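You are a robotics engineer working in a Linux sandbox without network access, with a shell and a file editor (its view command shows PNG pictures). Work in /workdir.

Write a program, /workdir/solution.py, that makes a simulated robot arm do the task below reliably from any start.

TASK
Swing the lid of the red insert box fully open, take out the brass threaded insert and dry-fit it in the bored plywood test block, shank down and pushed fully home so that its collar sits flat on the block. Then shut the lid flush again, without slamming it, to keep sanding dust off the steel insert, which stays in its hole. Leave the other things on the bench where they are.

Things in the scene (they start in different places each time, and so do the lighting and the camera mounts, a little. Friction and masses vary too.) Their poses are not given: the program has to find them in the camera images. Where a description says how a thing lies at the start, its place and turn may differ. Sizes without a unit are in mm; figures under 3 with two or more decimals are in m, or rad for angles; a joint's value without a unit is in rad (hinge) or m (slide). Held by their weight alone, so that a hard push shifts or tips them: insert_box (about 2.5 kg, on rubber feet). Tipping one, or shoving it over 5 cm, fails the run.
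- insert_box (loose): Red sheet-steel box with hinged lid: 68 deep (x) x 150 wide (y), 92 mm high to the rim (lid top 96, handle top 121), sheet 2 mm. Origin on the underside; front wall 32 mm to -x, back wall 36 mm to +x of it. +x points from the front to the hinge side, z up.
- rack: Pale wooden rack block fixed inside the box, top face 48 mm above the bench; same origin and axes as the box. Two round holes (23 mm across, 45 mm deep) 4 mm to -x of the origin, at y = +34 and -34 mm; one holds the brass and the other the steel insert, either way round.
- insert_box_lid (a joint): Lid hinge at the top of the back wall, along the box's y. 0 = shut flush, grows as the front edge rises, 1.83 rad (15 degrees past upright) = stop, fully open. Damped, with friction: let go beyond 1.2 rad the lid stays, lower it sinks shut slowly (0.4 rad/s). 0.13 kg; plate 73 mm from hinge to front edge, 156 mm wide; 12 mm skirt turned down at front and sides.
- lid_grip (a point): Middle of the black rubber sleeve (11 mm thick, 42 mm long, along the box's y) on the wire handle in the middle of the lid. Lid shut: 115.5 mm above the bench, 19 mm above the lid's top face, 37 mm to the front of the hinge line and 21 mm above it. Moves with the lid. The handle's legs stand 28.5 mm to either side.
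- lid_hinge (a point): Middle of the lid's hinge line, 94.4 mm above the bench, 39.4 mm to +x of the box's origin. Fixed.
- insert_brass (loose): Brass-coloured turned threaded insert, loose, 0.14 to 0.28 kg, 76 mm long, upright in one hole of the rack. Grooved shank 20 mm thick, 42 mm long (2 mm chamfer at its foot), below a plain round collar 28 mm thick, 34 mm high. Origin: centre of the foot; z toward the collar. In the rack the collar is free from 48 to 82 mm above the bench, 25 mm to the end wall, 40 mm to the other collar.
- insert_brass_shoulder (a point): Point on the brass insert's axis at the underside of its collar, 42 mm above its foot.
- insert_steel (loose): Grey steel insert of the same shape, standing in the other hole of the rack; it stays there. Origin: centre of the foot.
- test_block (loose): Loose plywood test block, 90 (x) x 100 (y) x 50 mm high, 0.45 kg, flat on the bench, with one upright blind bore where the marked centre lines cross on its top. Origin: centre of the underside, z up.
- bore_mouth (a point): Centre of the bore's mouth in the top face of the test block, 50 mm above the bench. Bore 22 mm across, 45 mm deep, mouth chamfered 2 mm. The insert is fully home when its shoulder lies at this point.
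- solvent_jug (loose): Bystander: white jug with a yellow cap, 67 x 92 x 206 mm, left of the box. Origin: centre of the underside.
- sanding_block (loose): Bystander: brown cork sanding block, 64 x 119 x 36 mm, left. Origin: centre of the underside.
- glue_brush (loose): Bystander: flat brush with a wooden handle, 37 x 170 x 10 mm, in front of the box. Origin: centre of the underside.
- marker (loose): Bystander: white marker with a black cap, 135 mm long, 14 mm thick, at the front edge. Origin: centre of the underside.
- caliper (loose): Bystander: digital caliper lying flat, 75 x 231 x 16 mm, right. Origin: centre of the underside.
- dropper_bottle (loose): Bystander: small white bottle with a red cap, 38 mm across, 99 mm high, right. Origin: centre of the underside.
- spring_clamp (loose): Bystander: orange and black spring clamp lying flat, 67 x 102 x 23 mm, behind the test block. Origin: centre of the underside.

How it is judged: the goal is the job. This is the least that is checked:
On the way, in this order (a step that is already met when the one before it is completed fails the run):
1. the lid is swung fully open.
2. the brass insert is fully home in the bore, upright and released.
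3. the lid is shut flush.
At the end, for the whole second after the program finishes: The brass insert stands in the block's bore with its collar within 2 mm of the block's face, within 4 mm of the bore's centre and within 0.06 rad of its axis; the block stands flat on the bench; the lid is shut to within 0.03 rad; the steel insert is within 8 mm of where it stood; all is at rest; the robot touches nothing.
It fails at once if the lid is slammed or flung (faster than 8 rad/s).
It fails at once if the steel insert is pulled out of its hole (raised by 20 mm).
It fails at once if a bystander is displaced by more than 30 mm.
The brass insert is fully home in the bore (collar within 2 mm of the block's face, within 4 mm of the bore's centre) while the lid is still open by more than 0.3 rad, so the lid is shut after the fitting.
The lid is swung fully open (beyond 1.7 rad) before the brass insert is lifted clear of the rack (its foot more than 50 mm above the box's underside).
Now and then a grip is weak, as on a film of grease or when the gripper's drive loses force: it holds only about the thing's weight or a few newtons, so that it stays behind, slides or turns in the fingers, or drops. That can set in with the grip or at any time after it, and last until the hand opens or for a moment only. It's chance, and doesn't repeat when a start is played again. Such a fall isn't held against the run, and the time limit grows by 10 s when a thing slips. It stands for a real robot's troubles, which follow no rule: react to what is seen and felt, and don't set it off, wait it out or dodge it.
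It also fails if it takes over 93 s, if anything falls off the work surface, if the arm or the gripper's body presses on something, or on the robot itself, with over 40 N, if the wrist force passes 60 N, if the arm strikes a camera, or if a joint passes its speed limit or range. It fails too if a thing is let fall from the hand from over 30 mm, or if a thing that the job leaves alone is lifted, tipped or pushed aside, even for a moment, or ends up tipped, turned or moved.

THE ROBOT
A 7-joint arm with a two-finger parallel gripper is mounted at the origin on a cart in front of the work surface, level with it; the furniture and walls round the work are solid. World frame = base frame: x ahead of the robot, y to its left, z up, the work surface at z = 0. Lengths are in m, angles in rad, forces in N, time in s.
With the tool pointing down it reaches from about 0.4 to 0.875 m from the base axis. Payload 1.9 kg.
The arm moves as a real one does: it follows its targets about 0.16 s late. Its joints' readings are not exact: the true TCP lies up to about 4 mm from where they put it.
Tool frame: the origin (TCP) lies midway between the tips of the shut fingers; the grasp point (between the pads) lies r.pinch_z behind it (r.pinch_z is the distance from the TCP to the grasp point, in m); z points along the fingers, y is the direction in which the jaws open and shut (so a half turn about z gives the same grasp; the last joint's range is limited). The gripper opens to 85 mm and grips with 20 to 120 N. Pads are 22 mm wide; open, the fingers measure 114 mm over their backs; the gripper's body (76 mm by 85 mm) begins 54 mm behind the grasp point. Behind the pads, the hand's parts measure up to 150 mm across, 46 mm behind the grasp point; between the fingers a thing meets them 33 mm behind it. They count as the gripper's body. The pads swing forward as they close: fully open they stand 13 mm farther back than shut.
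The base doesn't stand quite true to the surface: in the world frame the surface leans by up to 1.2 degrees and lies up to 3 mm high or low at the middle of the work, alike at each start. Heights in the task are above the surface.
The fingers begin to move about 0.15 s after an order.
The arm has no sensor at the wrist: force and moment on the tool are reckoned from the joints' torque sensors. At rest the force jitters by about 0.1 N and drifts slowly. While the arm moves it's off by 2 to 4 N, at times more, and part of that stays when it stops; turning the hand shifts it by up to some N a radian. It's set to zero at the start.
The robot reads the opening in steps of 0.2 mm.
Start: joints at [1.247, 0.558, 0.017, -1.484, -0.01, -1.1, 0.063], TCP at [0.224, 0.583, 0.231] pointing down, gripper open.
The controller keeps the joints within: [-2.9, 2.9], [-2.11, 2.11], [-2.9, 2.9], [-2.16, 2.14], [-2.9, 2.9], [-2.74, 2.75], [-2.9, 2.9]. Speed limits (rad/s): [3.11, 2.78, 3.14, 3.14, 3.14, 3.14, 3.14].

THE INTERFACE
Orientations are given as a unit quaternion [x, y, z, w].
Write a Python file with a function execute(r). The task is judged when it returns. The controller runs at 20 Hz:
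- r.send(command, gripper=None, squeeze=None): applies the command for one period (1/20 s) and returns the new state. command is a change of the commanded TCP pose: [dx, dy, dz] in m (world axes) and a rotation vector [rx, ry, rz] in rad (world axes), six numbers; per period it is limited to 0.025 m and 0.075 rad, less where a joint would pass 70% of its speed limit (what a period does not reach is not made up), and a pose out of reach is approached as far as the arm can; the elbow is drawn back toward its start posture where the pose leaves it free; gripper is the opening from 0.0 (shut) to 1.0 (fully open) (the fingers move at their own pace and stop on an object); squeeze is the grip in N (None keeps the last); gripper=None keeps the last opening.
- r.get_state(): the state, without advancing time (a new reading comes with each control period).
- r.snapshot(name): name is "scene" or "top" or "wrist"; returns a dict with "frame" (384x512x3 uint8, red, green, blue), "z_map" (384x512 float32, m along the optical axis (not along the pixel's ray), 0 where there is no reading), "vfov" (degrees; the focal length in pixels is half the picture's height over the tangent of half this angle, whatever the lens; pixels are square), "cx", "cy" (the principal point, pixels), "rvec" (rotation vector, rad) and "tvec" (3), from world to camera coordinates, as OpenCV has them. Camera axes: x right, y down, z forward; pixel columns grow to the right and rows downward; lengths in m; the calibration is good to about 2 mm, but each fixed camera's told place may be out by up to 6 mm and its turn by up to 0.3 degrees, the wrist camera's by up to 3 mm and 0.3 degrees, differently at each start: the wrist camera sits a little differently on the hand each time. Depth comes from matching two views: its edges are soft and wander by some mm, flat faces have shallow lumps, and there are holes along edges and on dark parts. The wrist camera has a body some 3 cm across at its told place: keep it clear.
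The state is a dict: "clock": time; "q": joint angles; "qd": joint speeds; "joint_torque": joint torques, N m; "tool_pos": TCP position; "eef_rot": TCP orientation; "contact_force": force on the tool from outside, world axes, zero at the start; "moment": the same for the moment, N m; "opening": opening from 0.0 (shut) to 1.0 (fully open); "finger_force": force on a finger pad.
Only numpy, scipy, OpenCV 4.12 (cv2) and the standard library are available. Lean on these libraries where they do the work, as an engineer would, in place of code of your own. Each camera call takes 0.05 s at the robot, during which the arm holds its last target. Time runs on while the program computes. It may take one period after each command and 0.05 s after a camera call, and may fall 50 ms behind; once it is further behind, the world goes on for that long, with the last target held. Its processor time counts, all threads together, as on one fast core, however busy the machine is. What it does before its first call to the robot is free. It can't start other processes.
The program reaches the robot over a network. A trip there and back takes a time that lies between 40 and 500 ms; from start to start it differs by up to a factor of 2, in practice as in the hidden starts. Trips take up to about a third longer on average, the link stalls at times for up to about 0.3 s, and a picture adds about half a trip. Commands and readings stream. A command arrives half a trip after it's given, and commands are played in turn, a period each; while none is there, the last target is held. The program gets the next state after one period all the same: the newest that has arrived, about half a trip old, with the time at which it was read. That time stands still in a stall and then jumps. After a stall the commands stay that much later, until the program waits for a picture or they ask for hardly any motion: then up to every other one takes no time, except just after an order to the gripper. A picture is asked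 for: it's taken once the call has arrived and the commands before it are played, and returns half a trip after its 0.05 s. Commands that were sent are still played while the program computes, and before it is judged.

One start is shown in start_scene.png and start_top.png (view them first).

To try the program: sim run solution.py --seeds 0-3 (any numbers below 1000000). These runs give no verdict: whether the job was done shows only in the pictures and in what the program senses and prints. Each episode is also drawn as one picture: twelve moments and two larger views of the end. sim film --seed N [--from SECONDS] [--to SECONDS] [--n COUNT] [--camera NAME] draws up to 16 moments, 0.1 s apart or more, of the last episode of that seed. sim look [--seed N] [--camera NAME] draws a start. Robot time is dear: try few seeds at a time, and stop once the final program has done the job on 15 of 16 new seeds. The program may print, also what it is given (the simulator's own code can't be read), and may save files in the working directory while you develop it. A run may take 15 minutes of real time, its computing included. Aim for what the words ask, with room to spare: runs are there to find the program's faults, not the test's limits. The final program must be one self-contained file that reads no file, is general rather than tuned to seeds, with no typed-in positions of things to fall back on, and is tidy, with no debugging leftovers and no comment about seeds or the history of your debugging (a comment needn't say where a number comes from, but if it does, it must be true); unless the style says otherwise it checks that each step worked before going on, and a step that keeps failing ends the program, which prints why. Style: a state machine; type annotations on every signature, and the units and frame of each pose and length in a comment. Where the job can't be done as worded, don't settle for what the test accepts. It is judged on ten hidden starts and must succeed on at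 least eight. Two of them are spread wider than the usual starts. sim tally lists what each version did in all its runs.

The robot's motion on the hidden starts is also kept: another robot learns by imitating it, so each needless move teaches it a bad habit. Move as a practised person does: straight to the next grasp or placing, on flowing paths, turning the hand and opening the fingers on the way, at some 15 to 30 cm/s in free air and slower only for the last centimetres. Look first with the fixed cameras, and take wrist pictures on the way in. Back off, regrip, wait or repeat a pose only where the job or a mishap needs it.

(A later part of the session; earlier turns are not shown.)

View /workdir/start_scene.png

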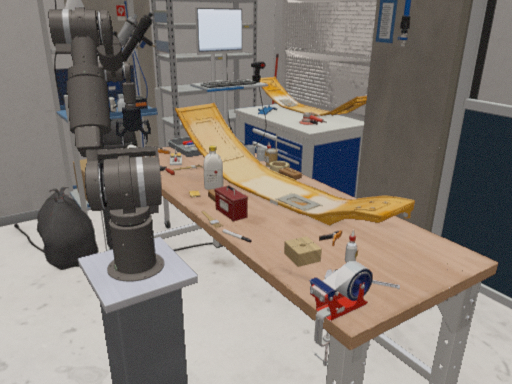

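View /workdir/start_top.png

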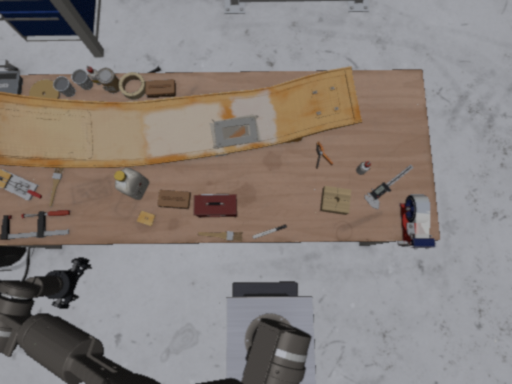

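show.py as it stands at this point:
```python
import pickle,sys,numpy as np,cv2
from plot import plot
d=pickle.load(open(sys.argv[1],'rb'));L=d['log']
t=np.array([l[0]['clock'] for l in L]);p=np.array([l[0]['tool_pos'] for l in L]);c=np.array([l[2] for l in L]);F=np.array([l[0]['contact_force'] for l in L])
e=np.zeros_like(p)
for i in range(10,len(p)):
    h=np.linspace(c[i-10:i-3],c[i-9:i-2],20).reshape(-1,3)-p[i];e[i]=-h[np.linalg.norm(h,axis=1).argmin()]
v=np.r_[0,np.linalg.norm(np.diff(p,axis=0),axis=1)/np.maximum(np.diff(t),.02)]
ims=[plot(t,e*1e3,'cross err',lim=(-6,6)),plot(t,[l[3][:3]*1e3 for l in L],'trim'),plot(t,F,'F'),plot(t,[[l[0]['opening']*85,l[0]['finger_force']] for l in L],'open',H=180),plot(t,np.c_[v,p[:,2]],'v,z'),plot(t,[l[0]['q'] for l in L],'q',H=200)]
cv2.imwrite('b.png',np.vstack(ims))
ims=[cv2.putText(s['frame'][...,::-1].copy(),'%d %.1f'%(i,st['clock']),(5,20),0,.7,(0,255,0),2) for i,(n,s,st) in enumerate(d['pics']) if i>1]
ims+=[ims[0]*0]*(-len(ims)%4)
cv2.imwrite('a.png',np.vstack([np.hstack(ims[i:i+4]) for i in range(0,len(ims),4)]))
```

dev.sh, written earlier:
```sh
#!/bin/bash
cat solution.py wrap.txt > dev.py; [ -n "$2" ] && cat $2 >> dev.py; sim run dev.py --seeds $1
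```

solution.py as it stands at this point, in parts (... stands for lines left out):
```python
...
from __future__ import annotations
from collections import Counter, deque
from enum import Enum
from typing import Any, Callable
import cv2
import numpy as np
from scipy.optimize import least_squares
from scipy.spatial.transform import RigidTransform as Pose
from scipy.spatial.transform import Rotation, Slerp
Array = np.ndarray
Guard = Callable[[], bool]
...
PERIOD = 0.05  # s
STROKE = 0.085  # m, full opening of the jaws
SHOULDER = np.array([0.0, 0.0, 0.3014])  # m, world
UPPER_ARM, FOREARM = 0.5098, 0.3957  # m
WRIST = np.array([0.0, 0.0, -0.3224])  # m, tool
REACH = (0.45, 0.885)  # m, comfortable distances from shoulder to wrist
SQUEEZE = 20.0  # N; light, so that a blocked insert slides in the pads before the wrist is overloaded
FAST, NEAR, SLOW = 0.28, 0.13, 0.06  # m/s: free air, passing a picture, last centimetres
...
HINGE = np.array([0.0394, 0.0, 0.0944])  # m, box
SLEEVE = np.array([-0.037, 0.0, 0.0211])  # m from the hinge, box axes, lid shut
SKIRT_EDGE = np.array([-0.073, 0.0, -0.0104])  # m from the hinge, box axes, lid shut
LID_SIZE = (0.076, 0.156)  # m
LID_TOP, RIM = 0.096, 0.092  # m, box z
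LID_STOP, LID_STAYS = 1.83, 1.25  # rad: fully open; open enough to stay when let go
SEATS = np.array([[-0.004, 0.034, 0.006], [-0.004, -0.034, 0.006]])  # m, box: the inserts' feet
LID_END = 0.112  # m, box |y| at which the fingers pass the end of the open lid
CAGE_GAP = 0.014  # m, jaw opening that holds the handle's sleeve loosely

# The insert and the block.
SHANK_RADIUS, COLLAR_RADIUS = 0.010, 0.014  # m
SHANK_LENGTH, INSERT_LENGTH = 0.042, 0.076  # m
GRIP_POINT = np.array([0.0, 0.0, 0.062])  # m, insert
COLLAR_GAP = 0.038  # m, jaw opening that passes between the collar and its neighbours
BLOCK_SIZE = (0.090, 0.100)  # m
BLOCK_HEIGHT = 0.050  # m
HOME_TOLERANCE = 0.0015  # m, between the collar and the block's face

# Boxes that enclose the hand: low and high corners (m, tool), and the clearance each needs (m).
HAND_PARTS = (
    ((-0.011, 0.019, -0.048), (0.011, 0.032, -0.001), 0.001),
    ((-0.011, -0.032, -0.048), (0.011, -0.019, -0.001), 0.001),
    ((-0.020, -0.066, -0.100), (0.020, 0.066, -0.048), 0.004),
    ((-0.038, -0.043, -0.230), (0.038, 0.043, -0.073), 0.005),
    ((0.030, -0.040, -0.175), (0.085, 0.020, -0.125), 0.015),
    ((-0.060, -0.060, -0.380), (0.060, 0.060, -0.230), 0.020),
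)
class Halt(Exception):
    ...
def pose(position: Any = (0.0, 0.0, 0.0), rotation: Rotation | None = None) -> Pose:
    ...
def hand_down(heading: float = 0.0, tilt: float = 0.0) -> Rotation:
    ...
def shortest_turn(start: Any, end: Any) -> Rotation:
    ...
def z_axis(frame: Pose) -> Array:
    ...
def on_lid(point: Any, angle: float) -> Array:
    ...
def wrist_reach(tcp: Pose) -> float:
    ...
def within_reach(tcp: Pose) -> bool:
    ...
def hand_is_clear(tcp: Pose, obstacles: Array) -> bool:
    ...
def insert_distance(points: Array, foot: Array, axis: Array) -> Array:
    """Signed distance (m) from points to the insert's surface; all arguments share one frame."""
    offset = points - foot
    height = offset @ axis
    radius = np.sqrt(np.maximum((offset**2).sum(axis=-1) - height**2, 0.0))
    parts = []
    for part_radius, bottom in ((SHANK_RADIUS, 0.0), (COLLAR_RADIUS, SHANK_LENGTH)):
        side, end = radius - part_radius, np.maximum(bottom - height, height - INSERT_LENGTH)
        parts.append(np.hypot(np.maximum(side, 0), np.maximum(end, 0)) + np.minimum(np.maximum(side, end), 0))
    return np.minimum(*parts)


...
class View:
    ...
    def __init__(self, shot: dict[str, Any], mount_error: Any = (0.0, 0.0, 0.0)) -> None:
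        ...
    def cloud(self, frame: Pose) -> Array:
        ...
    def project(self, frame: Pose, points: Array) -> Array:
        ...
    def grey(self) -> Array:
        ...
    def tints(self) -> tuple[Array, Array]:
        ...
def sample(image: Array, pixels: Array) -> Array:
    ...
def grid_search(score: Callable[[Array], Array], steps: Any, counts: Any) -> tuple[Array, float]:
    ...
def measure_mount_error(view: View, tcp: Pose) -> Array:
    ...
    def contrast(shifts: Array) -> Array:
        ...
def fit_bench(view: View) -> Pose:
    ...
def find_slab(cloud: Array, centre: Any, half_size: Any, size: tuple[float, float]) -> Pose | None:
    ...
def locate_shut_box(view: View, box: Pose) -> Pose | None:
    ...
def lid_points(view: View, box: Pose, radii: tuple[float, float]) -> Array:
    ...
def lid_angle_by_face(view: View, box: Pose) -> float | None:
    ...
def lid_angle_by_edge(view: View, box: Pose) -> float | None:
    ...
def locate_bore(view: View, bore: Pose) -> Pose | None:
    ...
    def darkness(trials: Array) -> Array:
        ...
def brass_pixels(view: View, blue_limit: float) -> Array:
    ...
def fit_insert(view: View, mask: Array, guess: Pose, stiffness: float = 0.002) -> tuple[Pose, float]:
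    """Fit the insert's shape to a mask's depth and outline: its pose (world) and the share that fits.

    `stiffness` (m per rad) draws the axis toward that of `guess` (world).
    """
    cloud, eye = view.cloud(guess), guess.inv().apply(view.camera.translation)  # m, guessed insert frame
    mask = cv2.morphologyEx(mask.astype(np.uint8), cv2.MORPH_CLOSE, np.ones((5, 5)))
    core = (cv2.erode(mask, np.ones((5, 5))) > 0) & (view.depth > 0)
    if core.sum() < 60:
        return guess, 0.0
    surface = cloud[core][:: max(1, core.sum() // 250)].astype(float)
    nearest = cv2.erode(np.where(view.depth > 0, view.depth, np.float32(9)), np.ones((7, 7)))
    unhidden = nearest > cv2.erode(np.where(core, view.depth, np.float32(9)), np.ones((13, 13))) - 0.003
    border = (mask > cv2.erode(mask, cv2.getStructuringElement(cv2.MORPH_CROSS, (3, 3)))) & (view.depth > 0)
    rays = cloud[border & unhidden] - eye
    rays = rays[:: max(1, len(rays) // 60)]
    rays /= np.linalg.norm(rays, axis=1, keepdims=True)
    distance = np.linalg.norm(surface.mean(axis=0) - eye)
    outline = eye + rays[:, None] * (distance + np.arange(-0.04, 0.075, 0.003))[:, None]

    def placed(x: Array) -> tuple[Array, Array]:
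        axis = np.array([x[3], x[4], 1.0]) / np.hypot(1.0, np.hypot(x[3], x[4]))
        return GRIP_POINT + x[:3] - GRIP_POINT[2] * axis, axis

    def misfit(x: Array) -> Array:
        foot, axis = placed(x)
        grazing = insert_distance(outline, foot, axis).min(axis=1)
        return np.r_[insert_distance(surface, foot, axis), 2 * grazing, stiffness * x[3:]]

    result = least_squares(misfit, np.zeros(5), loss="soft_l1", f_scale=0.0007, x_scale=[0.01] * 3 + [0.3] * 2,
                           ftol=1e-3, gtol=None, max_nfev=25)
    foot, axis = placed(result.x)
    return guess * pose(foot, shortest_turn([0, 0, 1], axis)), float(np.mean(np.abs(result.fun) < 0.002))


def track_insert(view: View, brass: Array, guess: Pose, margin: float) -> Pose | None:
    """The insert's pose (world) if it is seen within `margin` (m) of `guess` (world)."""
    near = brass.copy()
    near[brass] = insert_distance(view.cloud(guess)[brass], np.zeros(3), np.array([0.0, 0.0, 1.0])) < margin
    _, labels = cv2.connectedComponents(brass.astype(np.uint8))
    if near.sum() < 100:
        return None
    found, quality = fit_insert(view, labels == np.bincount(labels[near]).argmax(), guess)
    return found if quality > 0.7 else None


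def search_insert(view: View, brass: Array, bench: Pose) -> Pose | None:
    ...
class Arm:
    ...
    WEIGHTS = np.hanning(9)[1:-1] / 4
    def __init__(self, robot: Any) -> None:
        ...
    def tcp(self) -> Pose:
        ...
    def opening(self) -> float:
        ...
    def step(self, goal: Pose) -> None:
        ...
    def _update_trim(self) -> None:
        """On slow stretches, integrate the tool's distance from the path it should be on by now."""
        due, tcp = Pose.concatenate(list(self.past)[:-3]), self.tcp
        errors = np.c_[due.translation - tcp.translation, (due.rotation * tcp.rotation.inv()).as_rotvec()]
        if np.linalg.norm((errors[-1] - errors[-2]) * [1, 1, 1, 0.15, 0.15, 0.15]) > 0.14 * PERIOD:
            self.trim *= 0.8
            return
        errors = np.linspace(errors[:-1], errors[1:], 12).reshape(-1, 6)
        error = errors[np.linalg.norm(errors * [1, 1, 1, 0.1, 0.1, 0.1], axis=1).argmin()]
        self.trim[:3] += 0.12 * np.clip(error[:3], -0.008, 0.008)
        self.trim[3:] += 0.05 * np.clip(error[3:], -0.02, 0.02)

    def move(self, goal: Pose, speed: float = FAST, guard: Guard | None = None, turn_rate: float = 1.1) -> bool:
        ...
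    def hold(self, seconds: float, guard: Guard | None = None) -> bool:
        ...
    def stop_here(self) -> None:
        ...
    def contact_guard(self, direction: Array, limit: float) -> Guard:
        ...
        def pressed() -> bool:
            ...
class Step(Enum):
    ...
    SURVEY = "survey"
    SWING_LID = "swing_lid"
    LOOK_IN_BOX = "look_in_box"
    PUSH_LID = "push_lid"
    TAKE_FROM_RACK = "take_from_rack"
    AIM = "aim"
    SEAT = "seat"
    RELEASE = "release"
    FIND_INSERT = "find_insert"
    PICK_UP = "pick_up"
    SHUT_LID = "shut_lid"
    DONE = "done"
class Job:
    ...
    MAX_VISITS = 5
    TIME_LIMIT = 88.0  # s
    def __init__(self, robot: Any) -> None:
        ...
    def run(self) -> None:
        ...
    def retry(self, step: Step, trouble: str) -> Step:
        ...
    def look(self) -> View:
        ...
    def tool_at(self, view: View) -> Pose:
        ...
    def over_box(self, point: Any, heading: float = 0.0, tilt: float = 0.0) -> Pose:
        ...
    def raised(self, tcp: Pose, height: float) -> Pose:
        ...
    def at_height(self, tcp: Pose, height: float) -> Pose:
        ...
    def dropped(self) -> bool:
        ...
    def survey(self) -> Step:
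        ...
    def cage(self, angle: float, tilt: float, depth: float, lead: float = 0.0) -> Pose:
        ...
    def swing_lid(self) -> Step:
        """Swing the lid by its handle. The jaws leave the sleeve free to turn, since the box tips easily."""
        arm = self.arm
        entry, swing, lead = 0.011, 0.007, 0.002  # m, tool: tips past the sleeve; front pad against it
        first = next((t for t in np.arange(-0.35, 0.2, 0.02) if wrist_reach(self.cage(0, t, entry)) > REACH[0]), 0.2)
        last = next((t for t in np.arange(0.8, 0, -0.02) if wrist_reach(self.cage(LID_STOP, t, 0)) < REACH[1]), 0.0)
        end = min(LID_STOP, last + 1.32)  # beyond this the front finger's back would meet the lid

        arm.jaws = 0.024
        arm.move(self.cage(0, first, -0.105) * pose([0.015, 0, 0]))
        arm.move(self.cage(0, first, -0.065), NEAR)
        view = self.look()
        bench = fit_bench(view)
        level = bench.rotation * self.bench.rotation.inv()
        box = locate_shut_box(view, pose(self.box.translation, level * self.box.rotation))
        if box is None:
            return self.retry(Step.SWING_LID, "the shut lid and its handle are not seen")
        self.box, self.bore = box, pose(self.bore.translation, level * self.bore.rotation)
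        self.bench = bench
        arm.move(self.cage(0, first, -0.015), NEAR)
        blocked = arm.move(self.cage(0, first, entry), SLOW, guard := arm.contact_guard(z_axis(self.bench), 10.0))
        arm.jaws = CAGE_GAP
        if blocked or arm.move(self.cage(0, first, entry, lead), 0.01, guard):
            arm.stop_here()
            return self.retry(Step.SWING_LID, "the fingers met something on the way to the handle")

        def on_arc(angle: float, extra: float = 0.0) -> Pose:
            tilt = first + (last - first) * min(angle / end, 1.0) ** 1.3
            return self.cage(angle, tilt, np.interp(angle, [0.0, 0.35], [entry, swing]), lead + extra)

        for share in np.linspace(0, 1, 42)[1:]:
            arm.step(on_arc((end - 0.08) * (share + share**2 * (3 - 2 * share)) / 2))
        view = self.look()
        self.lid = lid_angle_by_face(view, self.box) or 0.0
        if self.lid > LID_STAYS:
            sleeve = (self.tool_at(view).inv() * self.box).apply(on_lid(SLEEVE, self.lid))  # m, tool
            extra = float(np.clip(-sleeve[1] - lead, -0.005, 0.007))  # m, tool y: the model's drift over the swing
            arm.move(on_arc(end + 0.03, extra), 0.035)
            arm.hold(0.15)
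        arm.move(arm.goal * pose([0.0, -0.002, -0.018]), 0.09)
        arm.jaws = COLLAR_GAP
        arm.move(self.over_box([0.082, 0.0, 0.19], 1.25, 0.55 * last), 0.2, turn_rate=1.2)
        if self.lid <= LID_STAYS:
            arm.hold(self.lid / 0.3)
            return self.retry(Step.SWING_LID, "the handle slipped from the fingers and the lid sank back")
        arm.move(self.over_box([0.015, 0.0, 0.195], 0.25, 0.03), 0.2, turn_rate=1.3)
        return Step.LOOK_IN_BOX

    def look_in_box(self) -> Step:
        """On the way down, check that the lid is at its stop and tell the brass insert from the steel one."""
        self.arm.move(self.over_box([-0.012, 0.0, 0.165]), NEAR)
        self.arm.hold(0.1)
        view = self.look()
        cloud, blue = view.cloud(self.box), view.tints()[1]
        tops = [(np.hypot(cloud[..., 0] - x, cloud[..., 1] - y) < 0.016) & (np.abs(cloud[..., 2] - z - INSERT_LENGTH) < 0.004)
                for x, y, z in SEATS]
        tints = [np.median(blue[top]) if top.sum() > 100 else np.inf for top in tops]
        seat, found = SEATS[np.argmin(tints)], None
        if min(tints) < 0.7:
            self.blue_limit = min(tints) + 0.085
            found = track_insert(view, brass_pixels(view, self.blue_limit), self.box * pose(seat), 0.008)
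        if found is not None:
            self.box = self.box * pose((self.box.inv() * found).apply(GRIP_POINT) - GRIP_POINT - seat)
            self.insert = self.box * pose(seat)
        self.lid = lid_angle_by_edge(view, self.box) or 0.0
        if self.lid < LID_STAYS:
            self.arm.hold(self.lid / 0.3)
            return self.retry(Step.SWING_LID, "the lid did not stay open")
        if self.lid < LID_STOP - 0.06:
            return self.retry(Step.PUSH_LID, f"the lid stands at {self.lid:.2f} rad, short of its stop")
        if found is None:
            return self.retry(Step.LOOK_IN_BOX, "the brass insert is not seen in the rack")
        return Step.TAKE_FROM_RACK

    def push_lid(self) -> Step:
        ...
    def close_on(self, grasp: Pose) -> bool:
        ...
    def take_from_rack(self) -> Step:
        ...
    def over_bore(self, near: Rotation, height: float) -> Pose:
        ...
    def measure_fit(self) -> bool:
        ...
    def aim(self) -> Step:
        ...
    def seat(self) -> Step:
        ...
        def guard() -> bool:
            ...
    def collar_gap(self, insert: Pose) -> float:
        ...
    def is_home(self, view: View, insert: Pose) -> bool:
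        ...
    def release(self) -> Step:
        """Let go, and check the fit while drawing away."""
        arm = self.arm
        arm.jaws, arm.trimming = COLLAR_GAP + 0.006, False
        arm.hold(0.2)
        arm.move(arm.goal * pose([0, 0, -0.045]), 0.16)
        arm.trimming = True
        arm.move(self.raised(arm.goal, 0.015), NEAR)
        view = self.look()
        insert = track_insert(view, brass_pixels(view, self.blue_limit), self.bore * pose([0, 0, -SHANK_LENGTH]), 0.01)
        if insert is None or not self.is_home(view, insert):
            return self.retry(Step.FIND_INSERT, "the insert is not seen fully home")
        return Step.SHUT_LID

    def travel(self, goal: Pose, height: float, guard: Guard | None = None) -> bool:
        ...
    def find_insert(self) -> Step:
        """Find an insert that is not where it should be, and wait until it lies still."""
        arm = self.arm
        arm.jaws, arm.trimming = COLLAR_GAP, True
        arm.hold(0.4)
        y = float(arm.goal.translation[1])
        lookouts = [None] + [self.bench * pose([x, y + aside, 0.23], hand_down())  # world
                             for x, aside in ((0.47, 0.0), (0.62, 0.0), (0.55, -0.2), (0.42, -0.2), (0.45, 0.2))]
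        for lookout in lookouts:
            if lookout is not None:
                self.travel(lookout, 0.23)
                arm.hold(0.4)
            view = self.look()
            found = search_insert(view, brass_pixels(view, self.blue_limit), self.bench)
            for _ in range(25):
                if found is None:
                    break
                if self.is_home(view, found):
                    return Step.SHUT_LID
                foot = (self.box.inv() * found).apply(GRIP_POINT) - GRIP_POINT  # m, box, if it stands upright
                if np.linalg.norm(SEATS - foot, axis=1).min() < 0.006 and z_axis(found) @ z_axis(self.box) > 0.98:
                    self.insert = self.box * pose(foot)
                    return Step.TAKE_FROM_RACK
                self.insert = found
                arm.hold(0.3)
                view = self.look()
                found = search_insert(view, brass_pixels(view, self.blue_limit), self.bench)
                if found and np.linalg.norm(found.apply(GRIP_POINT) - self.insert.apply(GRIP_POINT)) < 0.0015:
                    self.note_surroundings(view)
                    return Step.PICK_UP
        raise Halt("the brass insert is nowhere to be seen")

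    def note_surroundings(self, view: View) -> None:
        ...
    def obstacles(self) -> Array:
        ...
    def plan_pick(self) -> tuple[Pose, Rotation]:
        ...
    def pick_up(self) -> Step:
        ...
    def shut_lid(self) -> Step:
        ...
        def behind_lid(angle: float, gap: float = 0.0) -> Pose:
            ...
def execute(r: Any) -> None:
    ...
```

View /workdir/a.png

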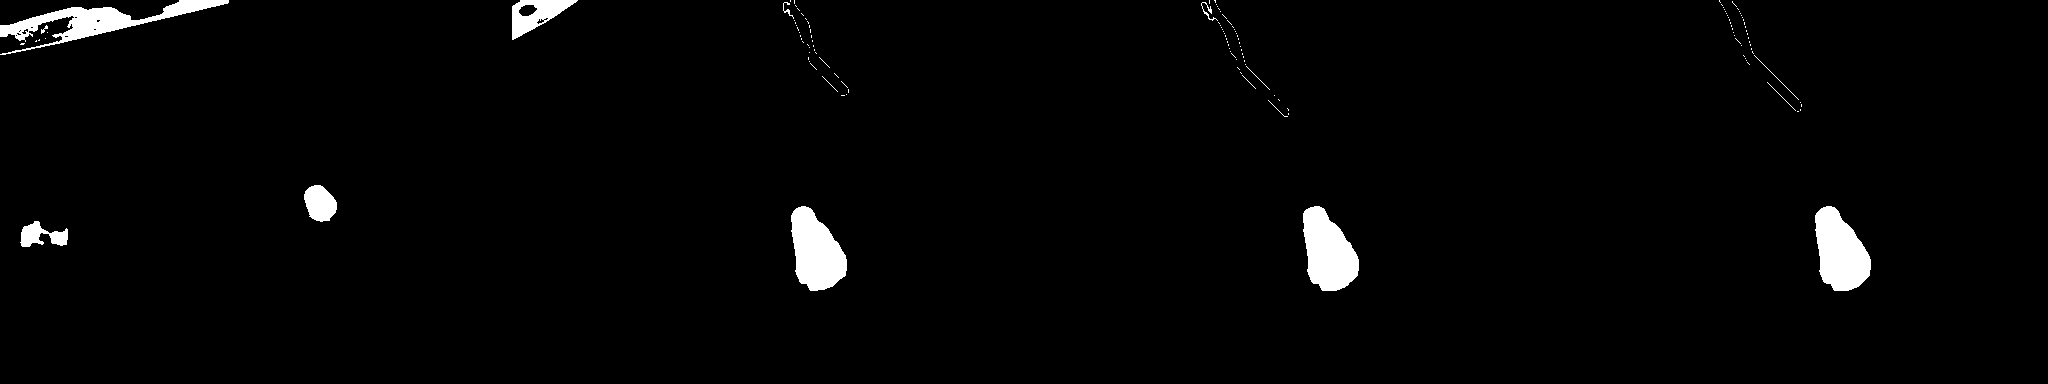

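```bash
cd /workdir; python3 - <<'E'
s=open('solution.py').read()
s=s.replace('''    border = (mask > cv2.erode(mask, cv2.getStructuringElement(cv2.MORPH_CROSS, (3, 3)))) & (view.depth > 0)
    rays = cloud[border & unhidden] - eye
    rays = rays[:: max(1, len(rays) // 60)]
    rays /= np.linalg.norm(rays, axis=1, keepdims=True)
''','''    # Blur lets the bright bench eat into the dark brass, so the outline runs just outside the mask.
    pixels = np.argwhere((cv2.dilate(mask, np.ones((3, 3))) > mask) & unhidden)[:, ::-1]
    pixels = pixels[:: max(1, len(pixels) // 70)]
    rays = (guess.inv() * view.camera).rotation.apply(np.c_[(pixels - view.centre) / view.focal, np.ones(len(pixels))])
    rays /= np.linalg.norm(rays, axis=1, keepdims=True)
''').replace("((SHANK_RADIUS, 0.0), (COLLAR","((SHANK_RADIUS, CHAMFER), (COLLAR").replace('''GRIP_POINT = np''','''CHAMFER = 0.002  # m, at the foot
GRIP_POINT = np''')
s=s.replace("guess: Pose, margin: float) -> Pose | None:","guess: Pose, margin: float, stiffness: float = 0.002) -> Pose | None:").replace("argmax(), guess)\n","argmax(), guess, stiffness)\n")
s=s.replace("self.box * pose(seat), 0.008)","self.box * pose(seat), 0.008, UPRIGHT)").replace("pose([0, 0, -SHANK_LENGTH]), 0.01)","pose([0, 0, -SHANK_LENGTH]), 0.01, UPRIGHT)")
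s=s.replace("HOME_TOLERANCE = ","UPRIGHT = 0.5  # m per rad: holds the fitted axis of an insert that stands in a hole\nHOME_TOLERANCE = ")
open('solution.py','w').write(s)
E
python3 t4.py | grep -v grid
cat >> wrap.txt <<'E'
def _tr(name, f, fmt):
    def g(*a, **k):
        x=f(*a, **k); print('   ', name, fmt(x, *a)); return x
    return g
lid_angle_by_face=_tr('face', lid_angle_by_face, lambda x,*a: x and round(x,3))
lid_angle_by_edge=_tr('edge', lid_angle_by_edge, lambda x,*a: x and round(x,3))
Job.measure_fit=_tr('fit', Job.measure_fit, lambda x,j: (x, j.held.translation, z_axis(j.held)))
Job.collar_gap=_tr('gap', Job.collar_gap, lambda x,j,i: (round(x*1e3,1), (j.bore.inv()*i).apply(GRIP_POINT)[:2]*1e3))
Job.look_in_box=(lambda f: lambda j: (lambda b,x: (print('    boxshift', (b.inv()*j.box).translation*1e3, 'blue', round(j.blue_limit,3), 'box', j.box.translation), x)[1])(j.box, f(j)))(Job.look_in_box)
E
./dev.sh 0; python3 show.py $(ls -t data/r_*|head -1)
```

View /workdir/a.png

View /workdir/b.png

```text
0.029373884201049805 [0.5077 0.1594 0.0054] [ 0.497  -0.2458  0.0603] [ 0.0686 -0.0237 -0.1427]
[0.5052 0.1629 0.0017] 0.00706028938293457
[-0.008511935360729694, -0.006136896088719368, 1.7630250453948975] 1.8009093568595418 1.732820679614886
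[-0.0008 -0.0342  0.0678] [0.0411 0.0472 0.998 ] 0.020757675170898438
[-0.0008 -0.0342  0.0678] [0.0412 0.0472 0.998 ] 0.09190130233764648
6 [-0.003  -0.0008  0.0536] [ 0.0074  0.0008 -1.    ] 0.017307758331298828 0.1130952380952381
[ 0.4996 -0.2437  0.0567] [-0.0099  0.0781  0.0723] 0.024079322814941406
7 [-0.0027 -0.001   0.0539] [ 0.0017  0.0053 -1.    ] 0.013712882995605469 0.88
[ 0.4999 -0.2447  0.0564] [0.001  0.0011 0.0122] 0.016327619552612305
8 [-0.0025 -0.0008  0.0537] [-0.002   0.0027 -1.    ] 0.014645814895629883 0.9555555555555556
[ 0.4989 -0.244   0.0562] [-0.0015  0.0007 -0.0125] 0.017086267471313477
[True, True, True, True, True, True, True, True, True, True, True, True, True, True, True, True]
seed 0: stopped at 15.29 s: the program stopped with an error, or used up its computing time (15.29 s, 0.06 s of it while the program computed)
  peaks (forces smoothed over 0.04 s; joint_speed as a share of its limit): {'wrist_N': 31.5, 'joint_speed': 0.4}
  printed:
    Traceback (most recent call last):
      File "/workdir/dev.py", line 966, in execute
        try: _exec(x)
             ~~~~~^^^
      File "/workdir/dev.py", line 946, in execute
        Job(r).run()
        ~~~~~~~~~~^^
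      File "/workdir/dev.py", line 543, in run
        step = getattr(self, step.value)()
      File "/workdir/dev.py", line 799, in release
        if insert is None or not self.is_home(view, insert):
                                 ~~~~~~~~~~~~^^^^^^^^^^^^^^
      File "/workdir/dev.py", line 785, in is_home
        self.bore = locate_bore(view, self.bore) or self.bore
                    ^^^^^^^^^^^^^^^^^^^^^^^^^^^^^^^^^^^^^^^^^
      File "scipy/spatial/transform/_rigid_transform.pyx", line 1360, in scipy.spatial.transform._rigid_transform.RigidTransform.__len__
    TypeError: Single transform has no len().
        face 1.503
        edge 1.827
        boxshift [ 3.8685 -1.7269 -0.1766] blue 0.485 box [0.5087 0.1621 0.0015]
        fit (True, array([ 0.0015, -0.0007,  0.0558]), array([ 0.0019,  0.0005, -1.    ]))
        gap (-1.1, array([ 0.3522, -0.1521]))
    data/r_214386949.pkl
seed 0 drawn, picture: /workdir/pics/film_21_0.png
1 run
```

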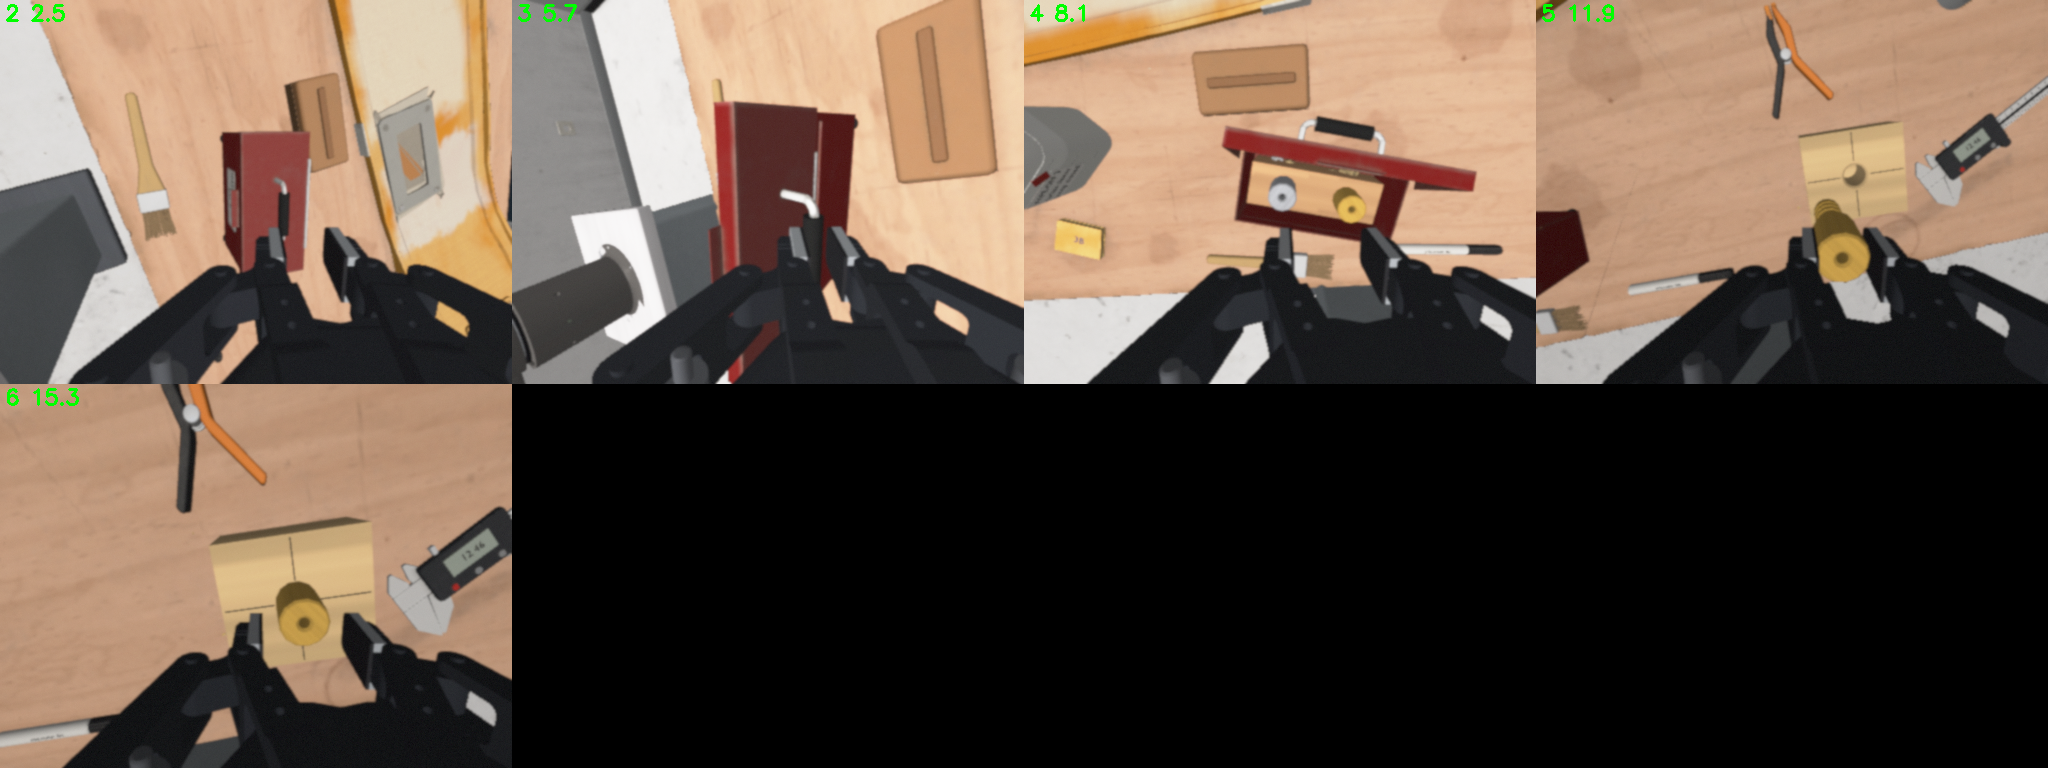

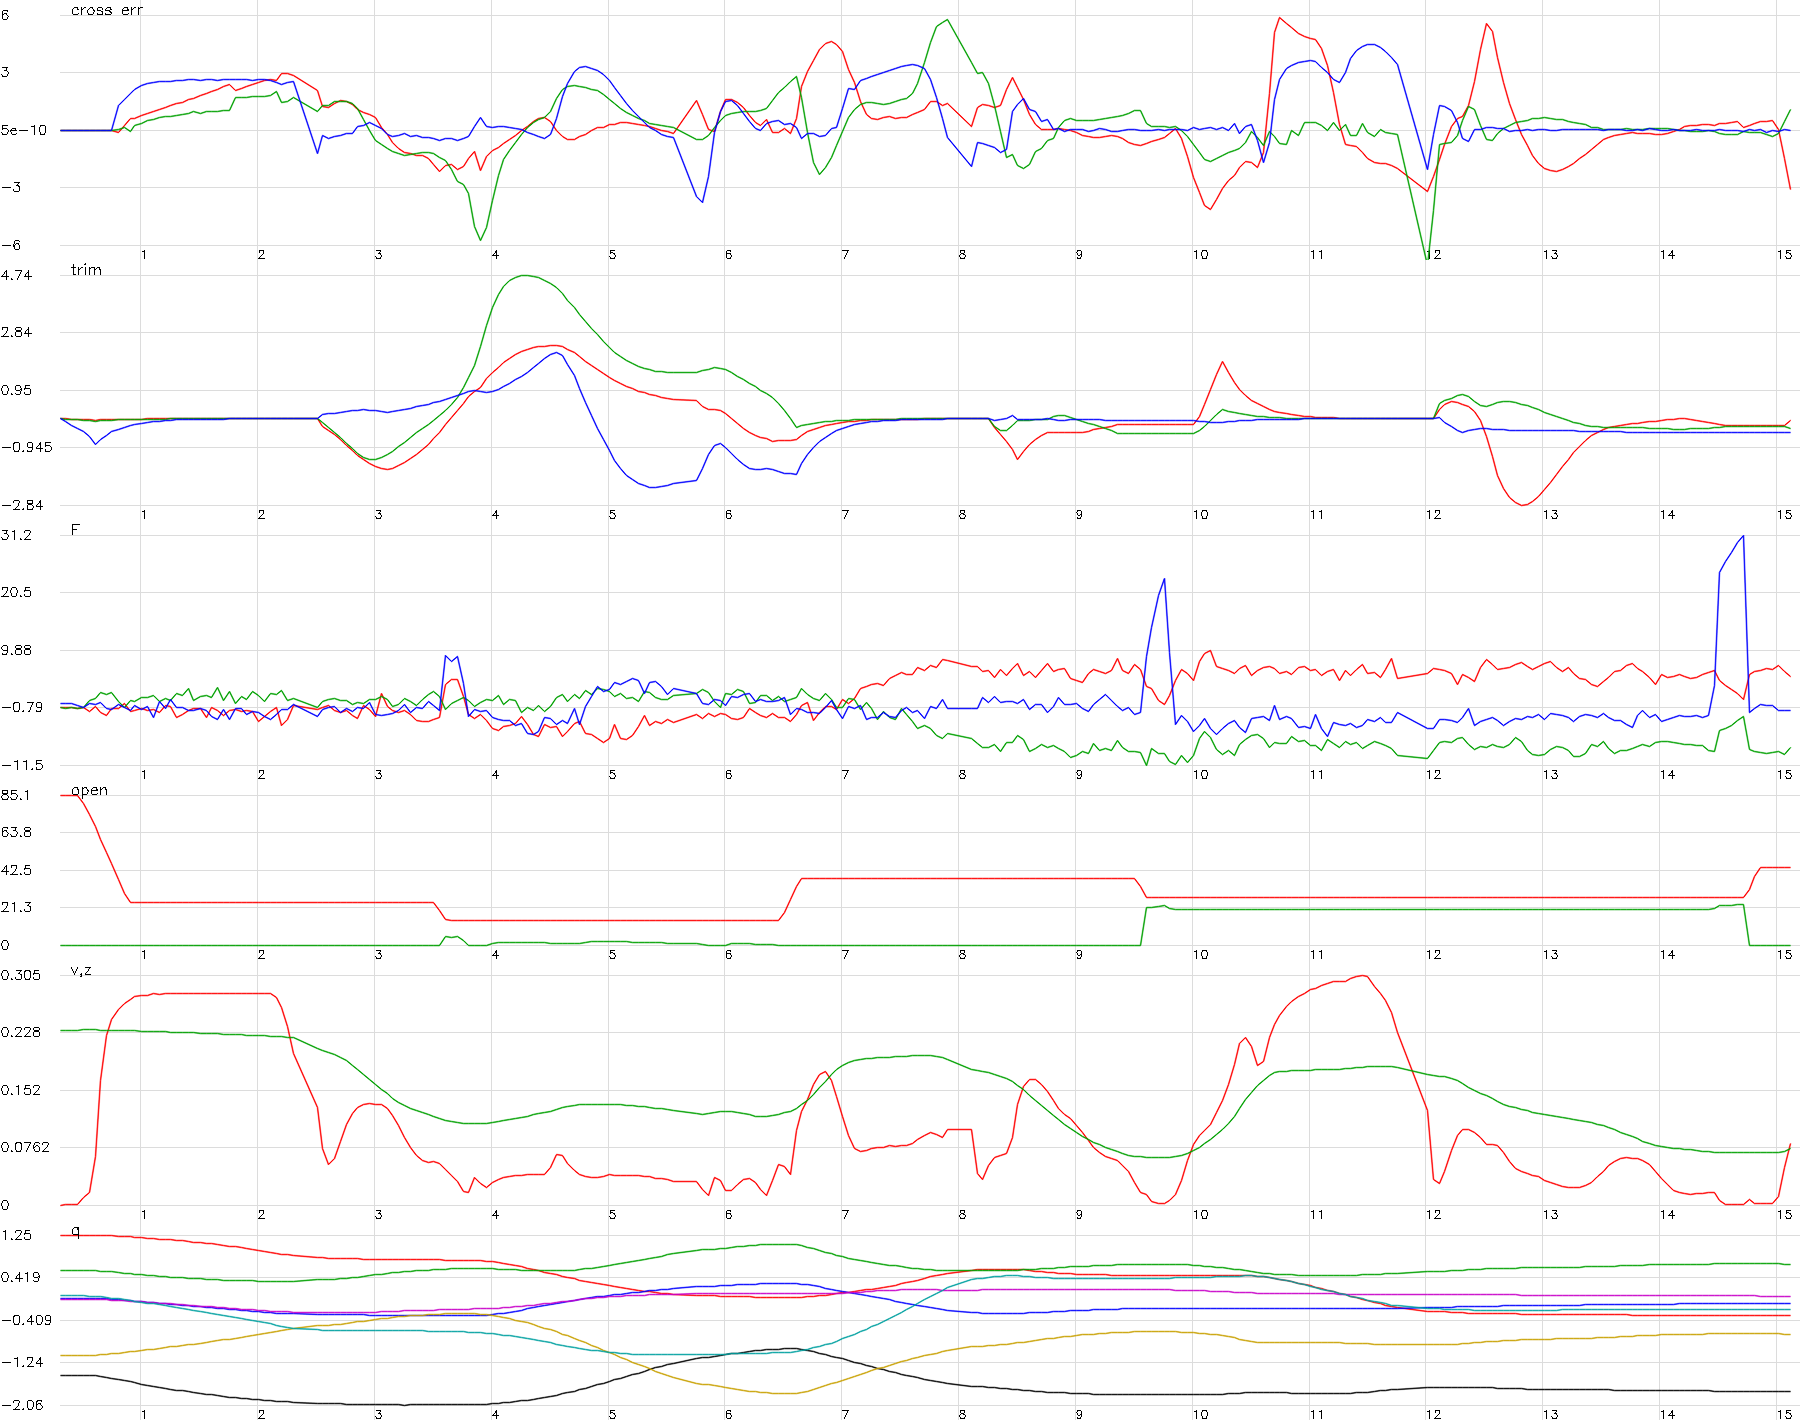

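```bash
cd /workdir; python3 - <<'E'
s=open('solution.py').read()
def R(a,b):
    global s
    assert s.count(a)==1,(a,s.count(a)); s=s.replace(a,b)
R('''        self.bore = locate_bore(view, self.bore) or self.bore
''','''        bore = locate_bore(view, self.bore)
        if bore is not None:
            self.bore = bore
''')
R("if found and np.linalg","if found is not None and np.linalg")
R("0.12 * np.clip(error[:3], -0.008, 0.008)","0.05 * np.clip(error[:3], -0.003, 0.003)")
R("CAGE_GAP = 0.014","CAGE_GAP = 0.020")
R("0.011, 0.007, 0.002  #","0.011, 0.007, 0.005  #")
R("arm.jaws = 0.024","arm.jaws = CAGE_GAP")
R('''        blocked = arm.move(self.cage(0, first, entry), SLOW, guard := arm.contact_guard(z_axis(self.bench), 10.0))
        arm.jaws = CAGE_GAP
        if blocked or arm.move(self.cage(0, first, entry, lead), 0.01, guard):
            arm.stop_here()
''','''        guard = arm.contact_guard(z_axis(self.bench), 10.0)
        if arm.move(self.cage(0, first, 0.006, 0.001), SLOW, guard) or arm.move(self.cage(0, first, entry, lead), 0.03, guard):
            arm.stop_here()
''')
R("arm.goal * pose([0.0, -0.002, -0.018])","arm.goal * pose([0.0, -0.001, -0.018])")
open('solution.py','w').write(s)
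E
wc -l solution.py; ./dev.sh 1-4
```

```text
947 solution.py
seed 1: ran (19.73 s, 0.05 s of it while the program computed)
  peaks (forces smoothed over 0.04 s; joint_speed as a share of its limit): {'wrist_N': 49.21, 'joint_speed': 0.36}
  printed:
        face 1.583
        edge 1.829
        boxshift [ 0.1187  1.1851 -0.2137] blue 0.464 box [ 0.438   0.2581 -0.0017]
        fit (True, array([0.0018, 0.    , 0.0549]), array([-0.0062, -0.0013, -1.    ]))
        gap (0.2, array([-0.1656,  0.0669]))
        gap (-0.2, array([ 0.112 , -0.4894]))
        face 0.002
    Done at 18.3 s.
    data/r_214442177.pkl
seed 2: ran (19.89 s)
  peaks (forces smoothed over 0.04 s; joint_speed as a share of its limit): {'wrist_N': 26.17, 'joint_speed': 0.39}
  printed:
        face 1.585
        edge 1.824
        boxshift [ 2.0618 -4.1375 -0.2311] blue 0.47 box [ 0.5938  0.1744 -0.0027]
        fit (True, array([ 0.0014, -0.0006,  0.0594]), array([ 0.0011,  0.0043, -1.    ]))
        gap (0.4, array([-0.1051,  0.0957]))
        gap (-0.2, array([-0.7443, -0.6486]))
        face 0.004
    Done at 18.5 s.
    data/r_214452757.pkl
seed 3: ran (22.21 s)
  peaks (forces smoothed over 0.04 s; joint_speed as a share of its limit): {'wrist_N': 45.09, 'joint_speed': 0.35}
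  printed:
        face 1.579
        edge 1.829
        boxshift [ 1.6237 -0.3389 -0.3571] blue 0.467 box [ 0.5764  0.0314 -0.0004]
        fit (False, array([-0.   , -0.   ,  0.054]), array([-0.,  0., -1.]))
    11.7 s: the bore or the held insert is not seen; on to AIM.
        fit (True, array([ 0.002 , -0.0009,  0.055 ]), array([-0.0138,  0.0121, -0.9998]))
        gap (41.5, array([3.1416, 0.2779]))
        fit (True, array([ 0.001 , -0.0016,  0.0547]), array([-0.0034,  0.0213, -0.9998]))
        gap (40.0, array([ 0.4148, -1.368 ]))
    13.7 s: the collar stopped 40 mm above the block; on to AIM.
        fit (True, array([ 0.0016, -0.0021,  0.0547]), array([-0.0113,  0.0304, -0.9995]))
        gap (0.0, array([0.0331, 0.1846]))
        gap (-0.3, array([-0.0095, -0.0043]))
        face 0.002
    Done at 20.8 s.
    data/r_214444935.pkl
seed 4: ran (19.57 s)
  peaks (forces smoothed over 0.04 s; joint_speed as a share of its limit): {'wrist_N': 44.55, 'joint_speed': 0.37}
  printed:
        face 1.577
        edge 1.826
        boxshift [ 1.6433 -1.0216 -0.2591] blue 0.464 box [ 0.5965  0.0129 -0.0007]
        fit (True, array([ 0.0021, -0.0009,  0.0548]), array([-0.0098,  0.0111, -0.9999]))
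        gap (0.6, array([ 0.2881, -0.1142]))
        gap (-0.2, array([-0.0238, -0.275 ]))
        face 0.005
    Done at 18.1 s.
    data/r_214440787.pkl
seed 1 drawn, picture: /workdir/pics/film_25_1.png
seed 2 drawn, picture: /workdir/pics/film_25_2.png
seed 3 drawn, picture: /workdir/pics/film_25_3.png
seed 4 drawn, picture: /workdir/pics/film_25_4.png
4 run
```

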